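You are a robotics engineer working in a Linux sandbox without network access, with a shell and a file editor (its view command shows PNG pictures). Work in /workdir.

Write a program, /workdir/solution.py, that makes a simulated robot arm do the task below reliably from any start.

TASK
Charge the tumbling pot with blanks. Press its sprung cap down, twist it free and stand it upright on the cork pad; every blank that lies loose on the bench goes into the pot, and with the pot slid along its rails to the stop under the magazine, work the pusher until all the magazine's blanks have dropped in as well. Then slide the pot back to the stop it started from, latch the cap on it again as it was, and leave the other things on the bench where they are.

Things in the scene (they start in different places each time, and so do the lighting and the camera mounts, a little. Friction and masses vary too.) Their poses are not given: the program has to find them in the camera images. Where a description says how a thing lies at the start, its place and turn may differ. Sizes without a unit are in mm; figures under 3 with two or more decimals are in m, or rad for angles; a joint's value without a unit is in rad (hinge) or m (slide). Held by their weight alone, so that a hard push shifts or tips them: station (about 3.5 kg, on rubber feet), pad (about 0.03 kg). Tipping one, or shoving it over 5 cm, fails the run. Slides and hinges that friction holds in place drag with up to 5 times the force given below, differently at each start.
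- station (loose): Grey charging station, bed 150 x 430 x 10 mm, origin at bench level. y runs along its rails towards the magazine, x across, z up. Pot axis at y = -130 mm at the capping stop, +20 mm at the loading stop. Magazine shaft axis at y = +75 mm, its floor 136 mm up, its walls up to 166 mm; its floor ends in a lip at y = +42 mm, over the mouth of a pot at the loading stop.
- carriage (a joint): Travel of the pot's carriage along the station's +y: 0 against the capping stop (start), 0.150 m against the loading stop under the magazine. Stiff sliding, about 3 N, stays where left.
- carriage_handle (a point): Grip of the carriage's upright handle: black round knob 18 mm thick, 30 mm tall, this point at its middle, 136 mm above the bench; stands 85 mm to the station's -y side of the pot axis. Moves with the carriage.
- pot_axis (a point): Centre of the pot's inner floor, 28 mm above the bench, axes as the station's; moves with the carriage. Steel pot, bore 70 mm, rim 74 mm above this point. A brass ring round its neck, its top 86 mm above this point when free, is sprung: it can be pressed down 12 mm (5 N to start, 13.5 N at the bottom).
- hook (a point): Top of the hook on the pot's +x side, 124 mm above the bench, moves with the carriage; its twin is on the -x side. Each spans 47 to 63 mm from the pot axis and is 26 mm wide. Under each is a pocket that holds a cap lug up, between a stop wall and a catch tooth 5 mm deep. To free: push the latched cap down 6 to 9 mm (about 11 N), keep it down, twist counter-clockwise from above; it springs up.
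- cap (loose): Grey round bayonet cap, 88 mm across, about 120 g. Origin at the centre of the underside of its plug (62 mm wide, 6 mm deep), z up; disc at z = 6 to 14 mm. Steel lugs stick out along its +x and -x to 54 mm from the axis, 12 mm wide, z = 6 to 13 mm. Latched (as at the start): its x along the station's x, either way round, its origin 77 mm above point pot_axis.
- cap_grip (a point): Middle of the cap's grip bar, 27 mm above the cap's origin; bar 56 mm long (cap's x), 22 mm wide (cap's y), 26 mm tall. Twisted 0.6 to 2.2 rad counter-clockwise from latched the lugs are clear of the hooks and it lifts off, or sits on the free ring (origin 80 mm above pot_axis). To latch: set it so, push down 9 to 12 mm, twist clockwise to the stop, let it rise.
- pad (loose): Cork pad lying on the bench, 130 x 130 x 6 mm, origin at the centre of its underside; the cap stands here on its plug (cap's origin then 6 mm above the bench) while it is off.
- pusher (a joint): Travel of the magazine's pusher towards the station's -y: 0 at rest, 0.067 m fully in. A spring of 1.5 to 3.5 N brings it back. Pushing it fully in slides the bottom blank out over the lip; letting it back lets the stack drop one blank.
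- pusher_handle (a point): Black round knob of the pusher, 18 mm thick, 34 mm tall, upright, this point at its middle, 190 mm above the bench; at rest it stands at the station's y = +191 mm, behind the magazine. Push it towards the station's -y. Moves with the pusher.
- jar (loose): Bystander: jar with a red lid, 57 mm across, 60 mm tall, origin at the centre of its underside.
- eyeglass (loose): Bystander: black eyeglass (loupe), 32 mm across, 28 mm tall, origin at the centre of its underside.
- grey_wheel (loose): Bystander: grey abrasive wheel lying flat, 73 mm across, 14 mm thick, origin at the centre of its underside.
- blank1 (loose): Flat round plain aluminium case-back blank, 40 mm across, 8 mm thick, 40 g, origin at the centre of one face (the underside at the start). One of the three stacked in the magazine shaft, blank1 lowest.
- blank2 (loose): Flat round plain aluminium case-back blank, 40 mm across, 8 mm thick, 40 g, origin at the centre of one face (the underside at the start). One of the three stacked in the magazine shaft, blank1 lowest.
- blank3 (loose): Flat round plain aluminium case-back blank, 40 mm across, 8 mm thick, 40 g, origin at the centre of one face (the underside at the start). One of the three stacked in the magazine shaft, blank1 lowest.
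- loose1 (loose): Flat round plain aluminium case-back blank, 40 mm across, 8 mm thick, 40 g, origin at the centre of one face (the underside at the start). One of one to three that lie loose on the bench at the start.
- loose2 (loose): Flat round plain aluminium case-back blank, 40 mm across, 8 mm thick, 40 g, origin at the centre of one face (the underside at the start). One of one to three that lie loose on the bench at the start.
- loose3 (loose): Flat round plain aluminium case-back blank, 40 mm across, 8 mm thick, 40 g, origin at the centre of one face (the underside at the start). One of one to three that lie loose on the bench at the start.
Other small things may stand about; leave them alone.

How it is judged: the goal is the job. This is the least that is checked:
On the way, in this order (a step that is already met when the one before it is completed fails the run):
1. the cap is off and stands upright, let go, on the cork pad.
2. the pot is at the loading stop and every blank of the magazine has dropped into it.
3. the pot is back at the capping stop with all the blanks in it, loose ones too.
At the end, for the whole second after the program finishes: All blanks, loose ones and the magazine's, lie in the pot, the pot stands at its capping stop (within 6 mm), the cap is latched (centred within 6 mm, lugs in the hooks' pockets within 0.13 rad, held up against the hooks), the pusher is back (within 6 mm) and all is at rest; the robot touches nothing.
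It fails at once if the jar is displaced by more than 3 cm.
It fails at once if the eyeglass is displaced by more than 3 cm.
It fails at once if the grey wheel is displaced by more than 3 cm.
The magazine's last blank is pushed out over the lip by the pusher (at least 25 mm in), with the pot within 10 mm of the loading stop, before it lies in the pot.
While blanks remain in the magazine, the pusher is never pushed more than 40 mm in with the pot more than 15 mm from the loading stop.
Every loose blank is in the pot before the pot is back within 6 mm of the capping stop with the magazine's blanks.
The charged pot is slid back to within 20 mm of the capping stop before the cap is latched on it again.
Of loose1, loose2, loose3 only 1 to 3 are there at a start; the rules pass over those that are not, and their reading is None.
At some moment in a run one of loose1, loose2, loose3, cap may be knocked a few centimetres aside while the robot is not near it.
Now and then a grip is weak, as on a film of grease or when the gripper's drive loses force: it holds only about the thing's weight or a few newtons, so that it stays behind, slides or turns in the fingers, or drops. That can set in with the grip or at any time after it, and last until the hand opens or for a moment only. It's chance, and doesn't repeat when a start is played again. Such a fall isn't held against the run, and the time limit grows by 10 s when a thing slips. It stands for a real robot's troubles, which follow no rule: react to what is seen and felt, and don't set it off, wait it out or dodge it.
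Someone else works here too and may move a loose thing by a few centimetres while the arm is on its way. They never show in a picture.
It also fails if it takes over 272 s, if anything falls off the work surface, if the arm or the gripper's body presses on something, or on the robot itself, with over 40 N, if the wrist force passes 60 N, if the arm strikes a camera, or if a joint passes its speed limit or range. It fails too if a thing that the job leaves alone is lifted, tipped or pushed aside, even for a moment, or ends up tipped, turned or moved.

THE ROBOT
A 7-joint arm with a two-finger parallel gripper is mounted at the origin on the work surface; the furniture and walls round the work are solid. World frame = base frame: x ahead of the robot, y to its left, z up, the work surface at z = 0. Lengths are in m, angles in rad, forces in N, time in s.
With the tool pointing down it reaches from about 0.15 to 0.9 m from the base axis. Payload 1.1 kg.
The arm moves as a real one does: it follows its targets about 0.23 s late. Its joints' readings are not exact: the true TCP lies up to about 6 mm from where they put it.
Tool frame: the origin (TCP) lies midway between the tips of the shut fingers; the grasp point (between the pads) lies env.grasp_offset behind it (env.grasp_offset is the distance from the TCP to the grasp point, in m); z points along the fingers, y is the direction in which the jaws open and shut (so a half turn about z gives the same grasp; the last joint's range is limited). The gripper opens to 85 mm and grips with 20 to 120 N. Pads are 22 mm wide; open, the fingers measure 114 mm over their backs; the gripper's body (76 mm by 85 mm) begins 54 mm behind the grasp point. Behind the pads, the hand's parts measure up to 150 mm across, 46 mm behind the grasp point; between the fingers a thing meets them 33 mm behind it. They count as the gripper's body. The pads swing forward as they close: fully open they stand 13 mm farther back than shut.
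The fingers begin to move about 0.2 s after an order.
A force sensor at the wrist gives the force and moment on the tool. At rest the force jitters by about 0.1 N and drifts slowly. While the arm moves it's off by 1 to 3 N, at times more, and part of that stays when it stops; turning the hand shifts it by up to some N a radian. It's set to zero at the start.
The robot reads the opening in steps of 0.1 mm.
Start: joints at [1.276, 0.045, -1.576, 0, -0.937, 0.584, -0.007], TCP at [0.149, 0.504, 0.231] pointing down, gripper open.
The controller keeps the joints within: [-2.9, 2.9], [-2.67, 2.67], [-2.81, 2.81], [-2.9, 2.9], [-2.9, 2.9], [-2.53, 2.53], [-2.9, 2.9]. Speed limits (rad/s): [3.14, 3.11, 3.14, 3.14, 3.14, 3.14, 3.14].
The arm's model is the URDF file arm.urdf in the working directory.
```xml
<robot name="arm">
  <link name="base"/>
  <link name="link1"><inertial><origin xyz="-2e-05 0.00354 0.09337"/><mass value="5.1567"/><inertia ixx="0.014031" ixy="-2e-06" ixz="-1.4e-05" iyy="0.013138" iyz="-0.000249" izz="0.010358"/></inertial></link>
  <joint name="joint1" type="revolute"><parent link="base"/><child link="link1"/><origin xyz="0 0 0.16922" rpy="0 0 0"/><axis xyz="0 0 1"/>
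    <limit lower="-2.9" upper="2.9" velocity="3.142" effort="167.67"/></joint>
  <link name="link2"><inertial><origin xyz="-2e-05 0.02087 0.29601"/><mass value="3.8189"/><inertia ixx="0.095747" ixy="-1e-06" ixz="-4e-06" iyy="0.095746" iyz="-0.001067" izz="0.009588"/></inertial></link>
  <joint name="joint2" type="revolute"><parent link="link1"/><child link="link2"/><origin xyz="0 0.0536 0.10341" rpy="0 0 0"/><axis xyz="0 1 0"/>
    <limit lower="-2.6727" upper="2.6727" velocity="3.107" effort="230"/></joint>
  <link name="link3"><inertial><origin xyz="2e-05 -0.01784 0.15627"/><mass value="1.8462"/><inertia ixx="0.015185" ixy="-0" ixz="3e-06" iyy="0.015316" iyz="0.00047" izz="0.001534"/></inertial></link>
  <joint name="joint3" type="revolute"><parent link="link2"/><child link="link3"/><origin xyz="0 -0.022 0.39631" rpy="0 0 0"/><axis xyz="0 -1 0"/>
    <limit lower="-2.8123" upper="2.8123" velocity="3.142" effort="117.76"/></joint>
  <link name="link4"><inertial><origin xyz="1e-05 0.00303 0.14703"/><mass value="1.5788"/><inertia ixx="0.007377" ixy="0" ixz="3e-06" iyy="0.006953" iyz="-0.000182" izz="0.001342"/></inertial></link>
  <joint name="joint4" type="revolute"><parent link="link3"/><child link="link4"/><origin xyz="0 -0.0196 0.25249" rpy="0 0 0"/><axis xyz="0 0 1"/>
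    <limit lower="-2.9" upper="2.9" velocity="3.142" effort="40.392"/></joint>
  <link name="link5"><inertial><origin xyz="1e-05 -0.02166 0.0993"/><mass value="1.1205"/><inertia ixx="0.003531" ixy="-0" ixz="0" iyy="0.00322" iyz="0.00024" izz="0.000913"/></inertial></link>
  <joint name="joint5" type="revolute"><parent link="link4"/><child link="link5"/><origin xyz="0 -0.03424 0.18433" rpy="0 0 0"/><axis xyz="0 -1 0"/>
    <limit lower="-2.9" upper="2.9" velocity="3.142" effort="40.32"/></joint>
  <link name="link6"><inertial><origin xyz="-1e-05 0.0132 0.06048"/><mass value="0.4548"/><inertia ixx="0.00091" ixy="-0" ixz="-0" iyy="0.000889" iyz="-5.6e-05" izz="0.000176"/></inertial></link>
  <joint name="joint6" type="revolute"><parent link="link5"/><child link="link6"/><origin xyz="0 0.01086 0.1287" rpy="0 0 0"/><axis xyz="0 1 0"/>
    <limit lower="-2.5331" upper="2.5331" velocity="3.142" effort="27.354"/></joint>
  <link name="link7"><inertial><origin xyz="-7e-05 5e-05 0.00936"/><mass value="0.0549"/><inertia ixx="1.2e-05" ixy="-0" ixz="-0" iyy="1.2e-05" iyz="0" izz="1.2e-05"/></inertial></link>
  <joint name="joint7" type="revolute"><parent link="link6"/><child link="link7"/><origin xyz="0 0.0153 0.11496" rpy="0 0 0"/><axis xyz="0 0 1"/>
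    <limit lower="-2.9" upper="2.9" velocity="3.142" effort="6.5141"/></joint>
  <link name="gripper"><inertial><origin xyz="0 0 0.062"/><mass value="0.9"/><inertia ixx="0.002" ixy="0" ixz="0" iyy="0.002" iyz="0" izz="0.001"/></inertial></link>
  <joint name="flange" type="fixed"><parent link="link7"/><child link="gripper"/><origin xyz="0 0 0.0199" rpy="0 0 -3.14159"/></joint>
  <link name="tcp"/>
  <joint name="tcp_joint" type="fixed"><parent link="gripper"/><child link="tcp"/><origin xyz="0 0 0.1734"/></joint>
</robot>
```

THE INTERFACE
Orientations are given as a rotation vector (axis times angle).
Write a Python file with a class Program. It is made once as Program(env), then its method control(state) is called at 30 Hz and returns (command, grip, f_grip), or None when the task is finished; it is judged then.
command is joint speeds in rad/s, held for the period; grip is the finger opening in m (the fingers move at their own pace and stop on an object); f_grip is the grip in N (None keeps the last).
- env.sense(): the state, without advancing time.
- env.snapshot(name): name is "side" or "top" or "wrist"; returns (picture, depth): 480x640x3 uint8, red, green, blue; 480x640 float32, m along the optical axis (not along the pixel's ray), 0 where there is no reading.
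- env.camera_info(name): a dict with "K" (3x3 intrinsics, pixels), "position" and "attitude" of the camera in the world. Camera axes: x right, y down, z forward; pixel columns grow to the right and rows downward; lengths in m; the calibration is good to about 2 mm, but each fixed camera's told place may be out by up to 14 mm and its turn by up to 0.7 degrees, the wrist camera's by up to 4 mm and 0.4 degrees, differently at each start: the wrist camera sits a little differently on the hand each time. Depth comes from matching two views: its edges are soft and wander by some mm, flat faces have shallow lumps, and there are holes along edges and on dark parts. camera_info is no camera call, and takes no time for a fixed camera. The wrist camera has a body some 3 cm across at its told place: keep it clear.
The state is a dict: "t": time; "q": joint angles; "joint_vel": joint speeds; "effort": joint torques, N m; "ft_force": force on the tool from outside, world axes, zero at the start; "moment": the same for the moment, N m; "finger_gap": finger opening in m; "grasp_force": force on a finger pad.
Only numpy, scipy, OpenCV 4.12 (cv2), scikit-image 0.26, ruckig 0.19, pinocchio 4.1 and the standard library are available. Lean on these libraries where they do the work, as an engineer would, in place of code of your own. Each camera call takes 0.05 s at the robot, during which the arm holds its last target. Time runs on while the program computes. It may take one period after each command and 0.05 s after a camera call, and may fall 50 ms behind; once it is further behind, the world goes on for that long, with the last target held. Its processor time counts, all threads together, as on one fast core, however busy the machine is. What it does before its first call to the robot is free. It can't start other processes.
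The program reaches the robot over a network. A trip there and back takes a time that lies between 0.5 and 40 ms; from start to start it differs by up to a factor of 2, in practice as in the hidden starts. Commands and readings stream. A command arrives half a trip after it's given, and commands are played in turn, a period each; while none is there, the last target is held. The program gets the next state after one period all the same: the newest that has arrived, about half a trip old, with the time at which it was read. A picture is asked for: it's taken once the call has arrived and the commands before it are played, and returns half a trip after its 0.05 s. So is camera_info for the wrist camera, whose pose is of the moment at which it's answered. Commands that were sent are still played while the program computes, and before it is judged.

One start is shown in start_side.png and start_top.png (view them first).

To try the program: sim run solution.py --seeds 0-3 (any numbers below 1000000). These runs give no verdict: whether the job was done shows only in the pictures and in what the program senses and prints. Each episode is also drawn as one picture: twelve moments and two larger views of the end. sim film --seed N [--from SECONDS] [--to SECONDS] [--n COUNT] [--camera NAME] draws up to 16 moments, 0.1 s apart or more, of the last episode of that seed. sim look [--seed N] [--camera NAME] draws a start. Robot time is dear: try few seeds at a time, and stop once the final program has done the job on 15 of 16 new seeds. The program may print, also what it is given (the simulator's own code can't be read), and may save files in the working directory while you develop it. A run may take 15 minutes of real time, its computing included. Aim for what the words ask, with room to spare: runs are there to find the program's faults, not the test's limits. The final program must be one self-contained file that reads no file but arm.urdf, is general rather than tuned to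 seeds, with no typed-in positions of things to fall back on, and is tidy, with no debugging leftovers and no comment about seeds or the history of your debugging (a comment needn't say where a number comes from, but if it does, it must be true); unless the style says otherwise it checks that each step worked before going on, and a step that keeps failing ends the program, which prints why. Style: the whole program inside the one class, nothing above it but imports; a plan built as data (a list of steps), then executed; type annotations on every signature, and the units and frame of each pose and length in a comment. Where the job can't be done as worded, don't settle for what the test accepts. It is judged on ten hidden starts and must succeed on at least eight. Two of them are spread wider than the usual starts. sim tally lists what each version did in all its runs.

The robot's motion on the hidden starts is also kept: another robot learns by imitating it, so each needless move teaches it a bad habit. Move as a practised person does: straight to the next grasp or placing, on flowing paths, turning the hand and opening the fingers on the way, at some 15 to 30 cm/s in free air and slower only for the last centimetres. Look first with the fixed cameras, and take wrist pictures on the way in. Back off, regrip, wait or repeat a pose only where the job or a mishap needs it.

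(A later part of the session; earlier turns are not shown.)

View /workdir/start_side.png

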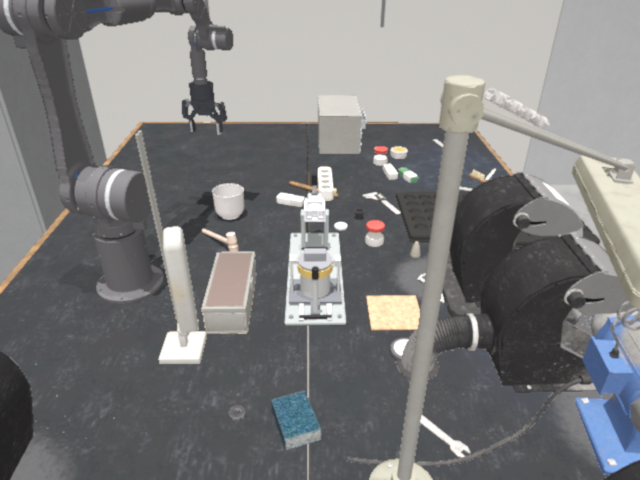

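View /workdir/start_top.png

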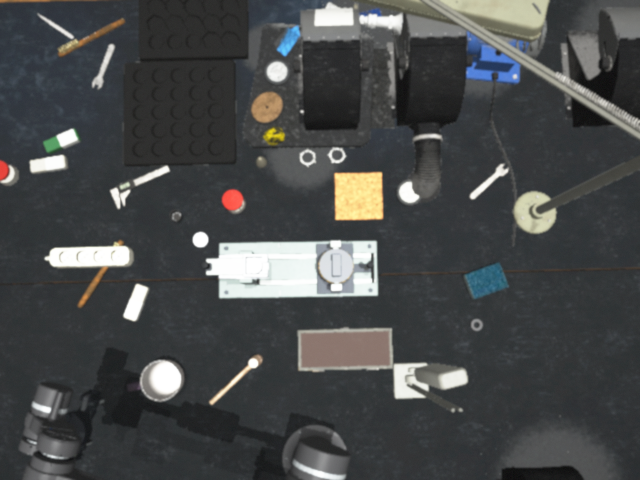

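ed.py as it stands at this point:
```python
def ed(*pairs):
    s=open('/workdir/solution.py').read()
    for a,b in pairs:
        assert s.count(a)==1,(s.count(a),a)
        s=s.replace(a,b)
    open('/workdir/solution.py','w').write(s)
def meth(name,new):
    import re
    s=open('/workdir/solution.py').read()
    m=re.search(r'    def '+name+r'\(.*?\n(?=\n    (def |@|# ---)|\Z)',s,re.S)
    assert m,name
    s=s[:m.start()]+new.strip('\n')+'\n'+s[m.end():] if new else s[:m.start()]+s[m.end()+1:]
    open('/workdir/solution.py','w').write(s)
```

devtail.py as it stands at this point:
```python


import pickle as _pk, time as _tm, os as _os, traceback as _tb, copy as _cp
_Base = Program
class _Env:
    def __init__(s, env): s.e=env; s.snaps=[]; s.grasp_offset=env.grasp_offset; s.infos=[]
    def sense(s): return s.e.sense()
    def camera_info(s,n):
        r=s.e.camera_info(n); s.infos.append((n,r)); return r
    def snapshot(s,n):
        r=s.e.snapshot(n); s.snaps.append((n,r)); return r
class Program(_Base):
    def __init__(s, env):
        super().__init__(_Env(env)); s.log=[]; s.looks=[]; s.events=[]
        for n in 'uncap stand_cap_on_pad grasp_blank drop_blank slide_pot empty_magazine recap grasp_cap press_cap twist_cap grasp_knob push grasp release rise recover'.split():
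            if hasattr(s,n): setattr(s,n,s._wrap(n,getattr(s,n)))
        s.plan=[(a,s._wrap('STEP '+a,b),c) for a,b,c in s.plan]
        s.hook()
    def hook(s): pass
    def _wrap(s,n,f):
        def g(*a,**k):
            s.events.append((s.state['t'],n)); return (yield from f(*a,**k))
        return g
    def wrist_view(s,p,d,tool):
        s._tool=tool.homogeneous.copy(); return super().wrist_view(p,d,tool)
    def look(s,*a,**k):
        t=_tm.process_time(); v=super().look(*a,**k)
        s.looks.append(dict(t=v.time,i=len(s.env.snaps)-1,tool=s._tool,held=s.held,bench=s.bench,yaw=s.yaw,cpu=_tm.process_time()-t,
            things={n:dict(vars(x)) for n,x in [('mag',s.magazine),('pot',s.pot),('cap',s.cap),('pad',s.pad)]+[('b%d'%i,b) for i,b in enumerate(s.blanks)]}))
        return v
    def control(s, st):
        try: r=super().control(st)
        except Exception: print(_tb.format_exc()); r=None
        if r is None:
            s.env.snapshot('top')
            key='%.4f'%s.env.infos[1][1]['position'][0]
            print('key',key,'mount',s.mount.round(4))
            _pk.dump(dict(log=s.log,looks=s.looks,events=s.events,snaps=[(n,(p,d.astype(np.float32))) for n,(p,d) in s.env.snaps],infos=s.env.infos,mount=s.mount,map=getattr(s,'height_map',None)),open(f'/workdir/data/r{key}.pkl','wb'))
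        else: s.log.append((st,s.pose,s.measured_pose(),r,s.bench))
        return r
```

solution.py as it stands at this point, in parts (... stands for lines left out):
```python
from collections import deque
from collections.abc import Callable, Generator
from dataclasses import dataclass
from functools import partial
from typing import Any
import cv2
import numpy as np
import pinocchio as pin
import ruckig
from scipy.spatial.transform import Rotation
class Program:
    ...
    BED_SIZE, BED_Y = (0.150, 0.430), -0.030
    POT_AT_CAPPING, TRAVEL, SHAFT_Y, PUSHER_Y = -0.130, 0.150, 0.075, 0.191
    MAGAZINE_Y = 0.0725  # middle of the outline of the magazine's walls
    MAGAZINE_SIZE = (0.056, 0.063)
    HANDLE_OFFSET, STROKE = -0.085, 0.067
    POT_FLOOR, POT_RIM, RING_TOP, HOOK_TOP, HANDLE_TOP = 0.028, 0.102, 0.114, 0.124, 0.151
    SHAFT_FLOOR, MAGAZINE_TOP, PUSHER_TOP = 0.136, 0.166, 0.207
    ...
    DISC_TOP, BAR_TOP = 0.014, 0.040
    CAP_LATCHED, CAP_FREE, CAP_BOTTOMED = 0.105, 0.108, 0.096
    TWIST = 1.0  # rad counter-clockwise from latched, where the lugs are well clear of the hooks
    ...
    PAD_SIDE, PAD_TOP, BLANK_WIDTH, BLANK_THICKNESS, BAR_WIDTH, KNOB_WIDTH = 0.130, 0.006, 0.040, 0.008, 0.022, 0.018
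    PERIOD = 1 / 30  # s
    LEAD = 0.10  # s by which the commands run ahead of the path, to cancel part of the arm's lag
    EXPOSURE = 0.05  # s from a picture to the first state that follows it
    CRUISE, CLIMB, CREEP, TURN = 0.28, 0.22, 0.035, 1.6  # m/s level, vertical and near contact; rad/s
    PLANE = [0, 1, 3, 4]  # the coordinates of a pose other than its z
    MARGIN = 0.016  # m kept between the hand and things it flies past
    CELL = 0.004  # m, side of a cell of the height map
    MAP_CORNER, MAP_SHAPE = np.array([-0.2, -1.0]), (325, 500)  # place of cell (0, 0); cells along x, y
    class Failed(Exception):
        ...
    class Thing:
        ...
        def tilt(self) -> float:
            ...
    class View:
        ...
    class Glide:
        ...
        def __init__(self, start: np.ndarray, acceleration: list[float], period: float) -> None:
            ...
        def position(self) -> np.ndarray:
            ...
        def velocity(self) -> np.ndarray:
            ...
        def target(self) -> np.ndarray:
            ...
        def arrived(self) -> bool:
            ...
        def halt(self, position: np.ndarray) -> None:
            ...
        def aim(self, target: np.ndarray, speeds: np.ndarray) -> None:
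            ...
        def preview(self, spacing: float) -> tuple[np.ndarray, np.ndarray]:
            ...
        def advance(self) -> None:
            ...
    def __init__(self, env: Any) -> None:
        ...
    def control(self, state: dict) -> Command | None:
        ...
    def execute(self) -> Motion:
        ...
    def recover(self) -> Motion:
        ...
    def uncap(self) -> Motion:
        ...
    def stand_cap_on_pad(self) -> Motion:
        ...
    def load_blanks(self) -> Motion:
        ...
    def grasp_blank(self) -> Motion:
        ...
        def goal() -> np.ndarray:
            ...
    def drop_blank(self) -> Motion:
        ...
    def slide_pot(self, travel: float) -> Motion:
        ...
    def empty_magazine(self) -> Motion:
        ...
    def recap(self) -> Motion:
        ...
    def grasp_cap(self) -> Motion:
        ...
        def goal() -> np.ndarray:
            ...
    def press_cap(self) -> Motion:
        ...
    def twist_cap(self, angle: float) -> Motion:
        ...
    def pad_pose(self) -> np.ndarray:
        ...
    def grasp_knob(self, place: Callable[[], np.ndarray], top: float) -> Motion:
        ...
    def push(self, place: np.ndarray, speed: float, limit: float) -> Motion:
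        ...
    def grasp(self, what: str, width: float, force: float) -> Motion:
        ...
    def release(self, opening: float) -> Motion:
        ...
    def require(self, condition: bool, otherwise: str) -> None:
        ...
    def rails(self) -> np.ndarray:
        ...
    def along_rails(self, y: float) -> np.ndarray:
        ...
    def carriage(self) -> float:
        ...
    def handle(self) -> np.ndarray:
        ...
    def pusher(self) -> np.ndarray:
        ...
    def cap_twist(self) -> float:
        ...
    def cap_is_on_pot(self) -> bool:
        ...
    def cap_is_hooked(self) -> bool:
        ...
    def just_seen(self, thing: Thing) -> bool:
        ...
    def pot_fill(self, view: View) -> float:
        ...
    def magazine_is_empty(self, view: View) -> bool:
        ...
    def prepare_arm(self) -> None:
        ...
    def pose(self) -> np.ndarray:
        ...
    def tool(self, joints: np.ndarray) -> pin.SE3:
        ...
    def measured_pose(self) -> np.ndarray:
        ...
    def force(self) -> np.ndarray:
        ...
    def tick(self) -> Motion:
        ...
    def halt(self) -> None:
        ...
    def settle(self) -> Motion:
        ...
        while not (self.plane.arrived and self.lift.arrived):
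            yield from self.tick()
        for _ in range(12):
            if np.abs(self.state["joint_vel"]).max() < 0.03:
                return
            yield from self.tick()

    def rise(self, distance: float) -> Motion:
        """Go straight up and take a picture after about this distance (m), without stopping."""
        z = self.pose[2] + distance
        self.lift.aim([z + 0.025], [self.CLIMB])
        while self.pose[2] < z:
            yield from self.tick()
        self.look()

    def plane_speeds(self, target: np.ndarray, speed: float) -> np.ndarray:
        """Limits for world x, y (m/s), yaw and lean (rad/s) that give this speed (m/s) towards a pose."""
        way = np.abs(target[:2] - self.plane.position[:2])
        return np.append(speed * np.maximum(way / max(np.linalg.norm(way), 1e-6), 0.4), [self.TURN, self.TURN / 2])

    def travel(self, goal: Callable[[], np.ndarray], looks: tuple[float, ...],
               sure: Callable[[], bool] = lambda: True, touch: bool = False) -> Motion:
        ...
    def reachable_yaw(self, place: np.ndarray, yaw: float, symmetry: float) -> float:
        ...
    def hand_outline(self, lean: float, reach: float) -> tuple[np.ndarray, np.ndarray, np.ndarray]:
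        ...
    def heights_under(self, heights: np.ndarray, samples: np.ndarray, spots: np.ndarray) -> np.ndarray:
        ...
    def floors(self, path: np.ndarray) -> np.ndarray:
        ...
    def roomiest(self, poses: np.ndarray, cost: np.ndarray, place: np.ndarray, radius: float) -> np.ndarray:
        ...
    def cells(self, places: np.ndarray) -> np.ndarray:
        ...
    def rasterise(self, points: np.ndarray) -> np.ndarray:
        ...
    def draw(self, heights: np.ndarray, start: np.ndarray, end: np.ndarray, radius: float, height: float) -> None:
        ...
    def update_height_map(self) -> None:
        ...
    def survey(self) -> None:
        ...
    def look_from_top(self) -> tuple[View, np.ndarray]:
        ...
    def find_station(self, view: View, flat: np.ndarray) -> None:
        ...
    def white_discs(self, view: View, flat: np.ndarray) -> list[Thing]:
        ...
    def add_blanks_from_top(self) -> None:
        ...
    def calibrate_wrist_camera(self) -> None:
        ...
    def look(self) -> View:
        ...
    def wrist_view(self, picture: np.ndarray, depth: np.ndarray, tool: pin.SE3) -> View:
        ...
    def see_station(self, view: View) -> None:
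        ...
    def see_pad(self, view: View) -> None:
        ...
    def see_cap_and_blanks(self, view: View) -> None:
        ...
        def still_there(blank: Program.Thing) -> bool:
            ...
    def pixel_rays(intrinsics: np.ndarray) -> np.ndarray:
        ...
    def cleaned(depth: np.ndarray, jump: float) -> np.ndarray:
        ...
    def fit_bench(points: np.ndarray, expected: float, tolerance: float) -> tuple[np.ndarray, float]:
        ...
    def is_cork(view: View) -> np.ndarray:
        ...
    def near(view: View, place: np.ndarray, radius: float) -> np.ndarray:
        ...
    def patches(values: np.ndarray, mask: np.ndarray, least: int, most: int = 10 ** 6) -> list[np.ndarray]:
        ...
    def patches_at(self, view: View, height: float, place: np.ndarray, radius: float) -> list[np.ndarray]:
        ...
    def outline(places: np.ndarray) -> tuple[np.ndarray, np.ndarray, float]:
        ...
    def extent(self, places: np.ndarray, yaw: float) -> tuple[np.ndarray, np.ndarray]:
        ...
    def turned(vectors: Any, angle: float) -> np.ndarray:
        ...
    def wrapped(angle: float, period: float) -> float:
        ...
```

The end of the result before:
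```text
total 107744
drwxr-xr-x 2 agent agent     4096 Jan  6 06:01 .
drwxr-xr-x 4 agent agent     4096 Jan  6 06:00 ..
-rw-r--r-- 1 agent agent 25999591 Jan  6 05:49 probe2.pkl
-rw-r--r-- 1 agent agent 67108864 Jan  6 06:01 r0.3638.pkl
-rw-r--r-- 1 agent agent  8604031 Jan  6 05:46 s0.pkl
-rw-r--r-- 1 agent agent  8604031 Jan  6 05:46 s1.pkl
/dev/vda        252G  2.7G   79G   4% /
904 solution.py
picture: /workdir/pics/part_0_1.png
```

```bash
cd /workdir; rm data/r0.3638.pkl; python - <<'E'
from ed import *
meth('rise','''
    def rise(self, distance: float) -> Motion:
        """Go straight up, and take a picture on the way once the hand has risen by this distance (m)."""
        z = self.pose[2] + distance
        self.lift.aim([z + 0.04], [self.CLIMB])
        while self.measured_pose()[2] < z and not self.lift.arrived:
            yield from self.tick()
        self.look()
''')
s=open('devtail.py').read()
s=s.replace("""            _pk.dump(dict(log""","""            _os.makedirs(f'/workdir/data/r{key}',exist_ok=True)
            for i in range(0,len(s.env.snaps),20): _pk.dump([(n,p,np.uint16(np.clip(d,0,3.2)*20000+.5)) for n,(p,d) in s.env.snaps[i:i+20]],open(f'/workdir/data/r{key}/{i}.pkl','wb'))
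            _pk.dump(dict(log""").replace("snaps=[(n,(p,d.astype(np.float32))) for n,(p,d) in s.env.snaps],","n=len(s.env.snaps),").replace("r{key}.pkl","r{key}/log.pkl")
s=s.replace("key='%.4f'%s.env.infos[1][1]['position'][0]","key='%.4f_%.4f'%tuple(s.env.infos[1][1]['position'][:2])")
open('devtail.py','w').write(s)
E
cat >> lib.py <<'E'
def load(key):
    d=pickle.load(open(f'/workdir/data/r{key}/log.pkl','rb'));d['snaps']=[]
    for i in range(0,d['n'],20): d['snaps']+=[(n,(p,np.float32(z)/20000)) for n,p,z in pickle.load(open(f'/workdir/data/r{key}/{i}.pkl','rb'))]
    return d
def loadlog(key): return pickle.load(open(f'/workdir/data/r{key}/log.pkl','rb'))
def plot(d,t0=0,t1=1e9,out='m.png'):
    L=[l for l in d['log'] if t0<=l[0]['t']<=t1];t=np.array([l[0]['t'] for l in L]);P=np.array([l[2] for l in L]);R=np.array([l[1] for l in L])
    v=np.linalg.norm(np.diff(P[:,:3],axis=0),axis=1)/np.maximum(np.diff(t),1e-3)
    rows=[('speed',[np.r_[0,v]],0,.4),('z',[P[:,2],R[:,2]],0,.3),('yaw',[P[:,3],R[:,3],R[:,4]],-3.2,3.2),('F',np.array([l[0]['ft_force'] for l in L]).T,-30,30),('M',np.array([l[0]['moment'] for l in L]).T,-2,2),('gap',[[l[0]['finger_gap'] for l in L],[l[3][1] for l in L]],0,.09)]
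    W,H=1900,190;im=np.full((H*len(rows),W,3),255,np.uint8);X=lambda x:np.int32((x-t[0])/(t[-1]-t[0])*(W-1))
    for s in range(int(t[0])+1,int(t[-1])+1): cv2.line(im,(int(X(s)),0),(int(X(s)),9999),(230,230,230));cv2.putText(im,str(s),(int(X(s)),H*len(rows)-3),0,.4,(0,0,0))
    for k,(n,ys,lo,hi) in enumerate(rows):
        for f in (0,.25,.5,.75): cv2.line(im,(0,int(H*(k+f))),(W,int(H*(k+f))),(0,0,0) if f==0 else (225,225,225))
        cv2.putText(im,f'{n} {lo}..{hi}',(3,H*k+14),0,.5,(0,0,0))
        for y,c in zip(ys,[(0,0,220),(0,160,0),(220,0,0)]): cv2.polylines(im,[np.int32(np.c_[X(t),H*(k+1)-np.clip((np.array(y)-lo)/(hi-lo),0,1)*H])],False,c,1,cv2.LINE_AA)
    for i,(te,n) in enumerate(e for e in d['events'] if t0<=e[0]<=t1): cv2.putText(im,'|'+n[:12],(int(X(te)),H*4+25+12*(i%5)),0,.35,(90,0,90))
    for l in d['looks']: cv2.circle(im,(int(X(l['t'])),8),3,(0,0,0),-1)
    cv2.imwrite(out,im)
E
cat solution.py devtail.py hook1.py > dev.py; sim run dev.py --seeds 1
```

```text
seed 1: stopped at 77.85 s: the arm or the gripper's body pressed on something with over 40 N (gripper body on carriage_c3) (77.85 s)
  peaks (forces smoothed over 0.04 s; joint_speed as a share of its limit): {'wrist_N': 44.05, 'joint_speed': 0.4}; upsets: ['loose3 knocked at 40.0 s']
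  printed:
    0.04 -0.0036 -0.0024 1.5
    0.04 -0.0038 -0.0024 3.5
    0.04 -0.0039 -0.0025 4.1
    0.04 -0.004 -0.0025 4.4
    0.04 -0.0042 -0.0025 5.2
    0.04 -0.0043 -0.0025 7.3
    0.04 -0.0044 -0.0025 9.3
    0.04 -0.0046 -0.0025 10.0
    0.04 -0.0047 -0.0025 10.8
    0.04 -0.0048 -0.0025 11.9
    0.04 -0.005 -0.0025 12.7
    0.0 -0.0038 -0.0025 2.7
    0.0 -0.0039 -0.0025 5.1
    0.0 -0.004 -0.0025 4.7
    0.0 -0.0042 -0.0025 4.7
    0.0 -0.0043 -0.0025 6.4
    0.0 -0.0044 -0.0025 8.7
    0.0 -0.0046 -0.0025 9.9
    0.0 -0.0047 -0.0025 10.7
    0.0 -0.0048 -0.0026 11.6
    0.0 -0.005 -0.0026 12.8
    48.5 s, trouble trying to slide the pot to the loading stop: the pot has not reached the stop.
    65.7 s, trouble trying to slide the pot back to the capping stop: the pot has not reached the stop.
    73.6 s, trouble trying to latch the cap on the pot: the fingers have missed the cap.
    75.2 s, trouble trying to latch the cap on the pot: the thing to be grasped is not where it was.
    77.8 s, trouble trying to latch the cap on the pot: the hand has met something on the way down.
seed 1 drawn, picture: /workdir/pics/film_5_1.png
1 run
```

View /workdir/pics/film_5_1.png

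```bash
cd /workdir; ls data; sim film --seed 1 --from 66 --to 77.8 --n 16 --camera wrist
```

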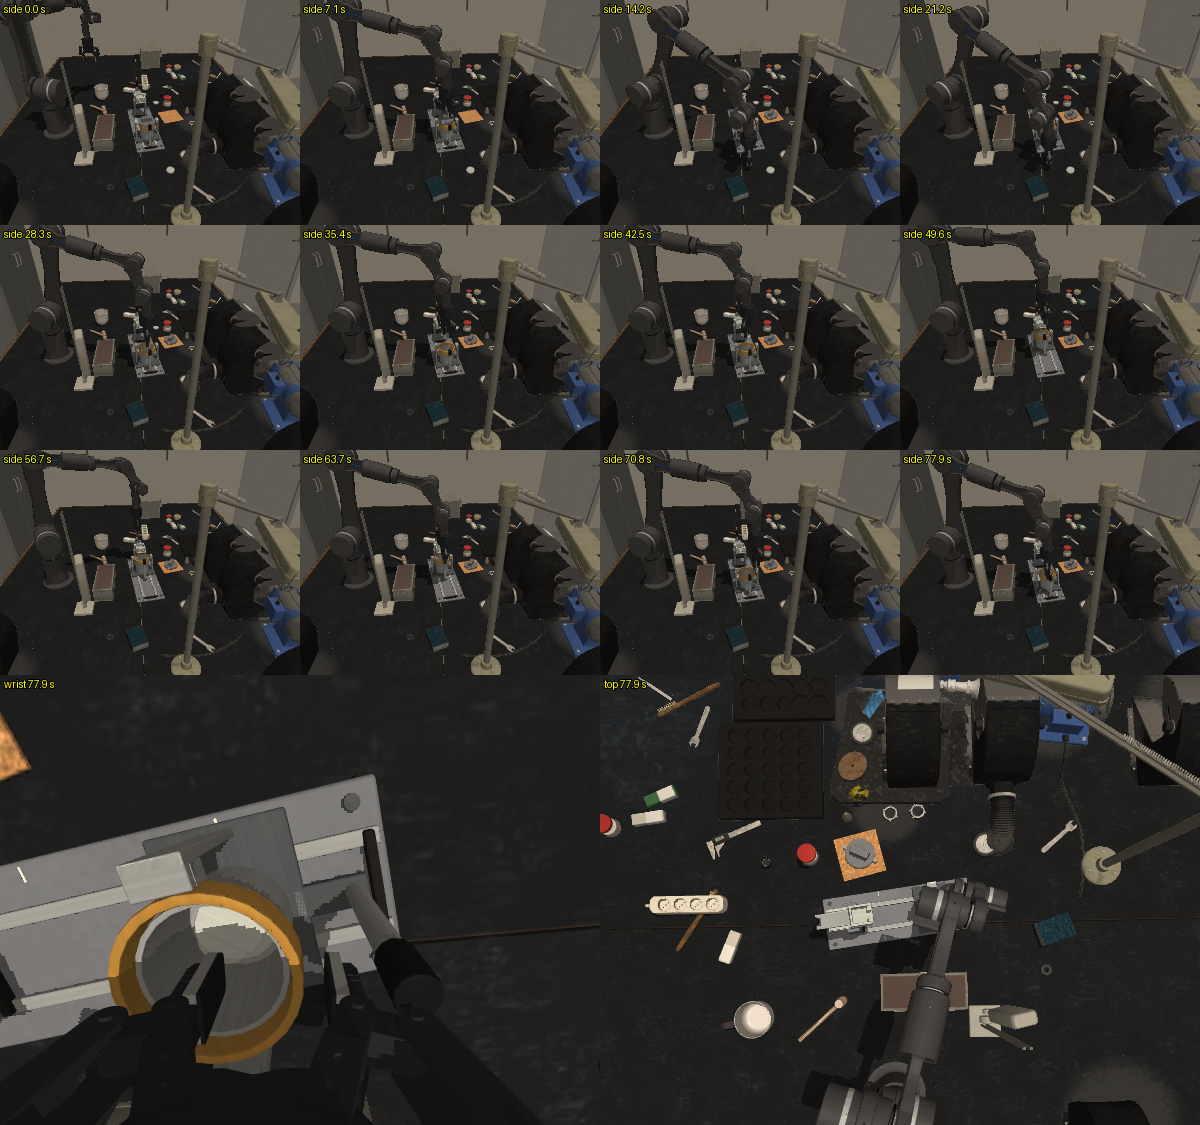

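```text
probe2.pkl
s0.pkl
s1.pkl
picture: /workdir/pics/part_1_1.png
```

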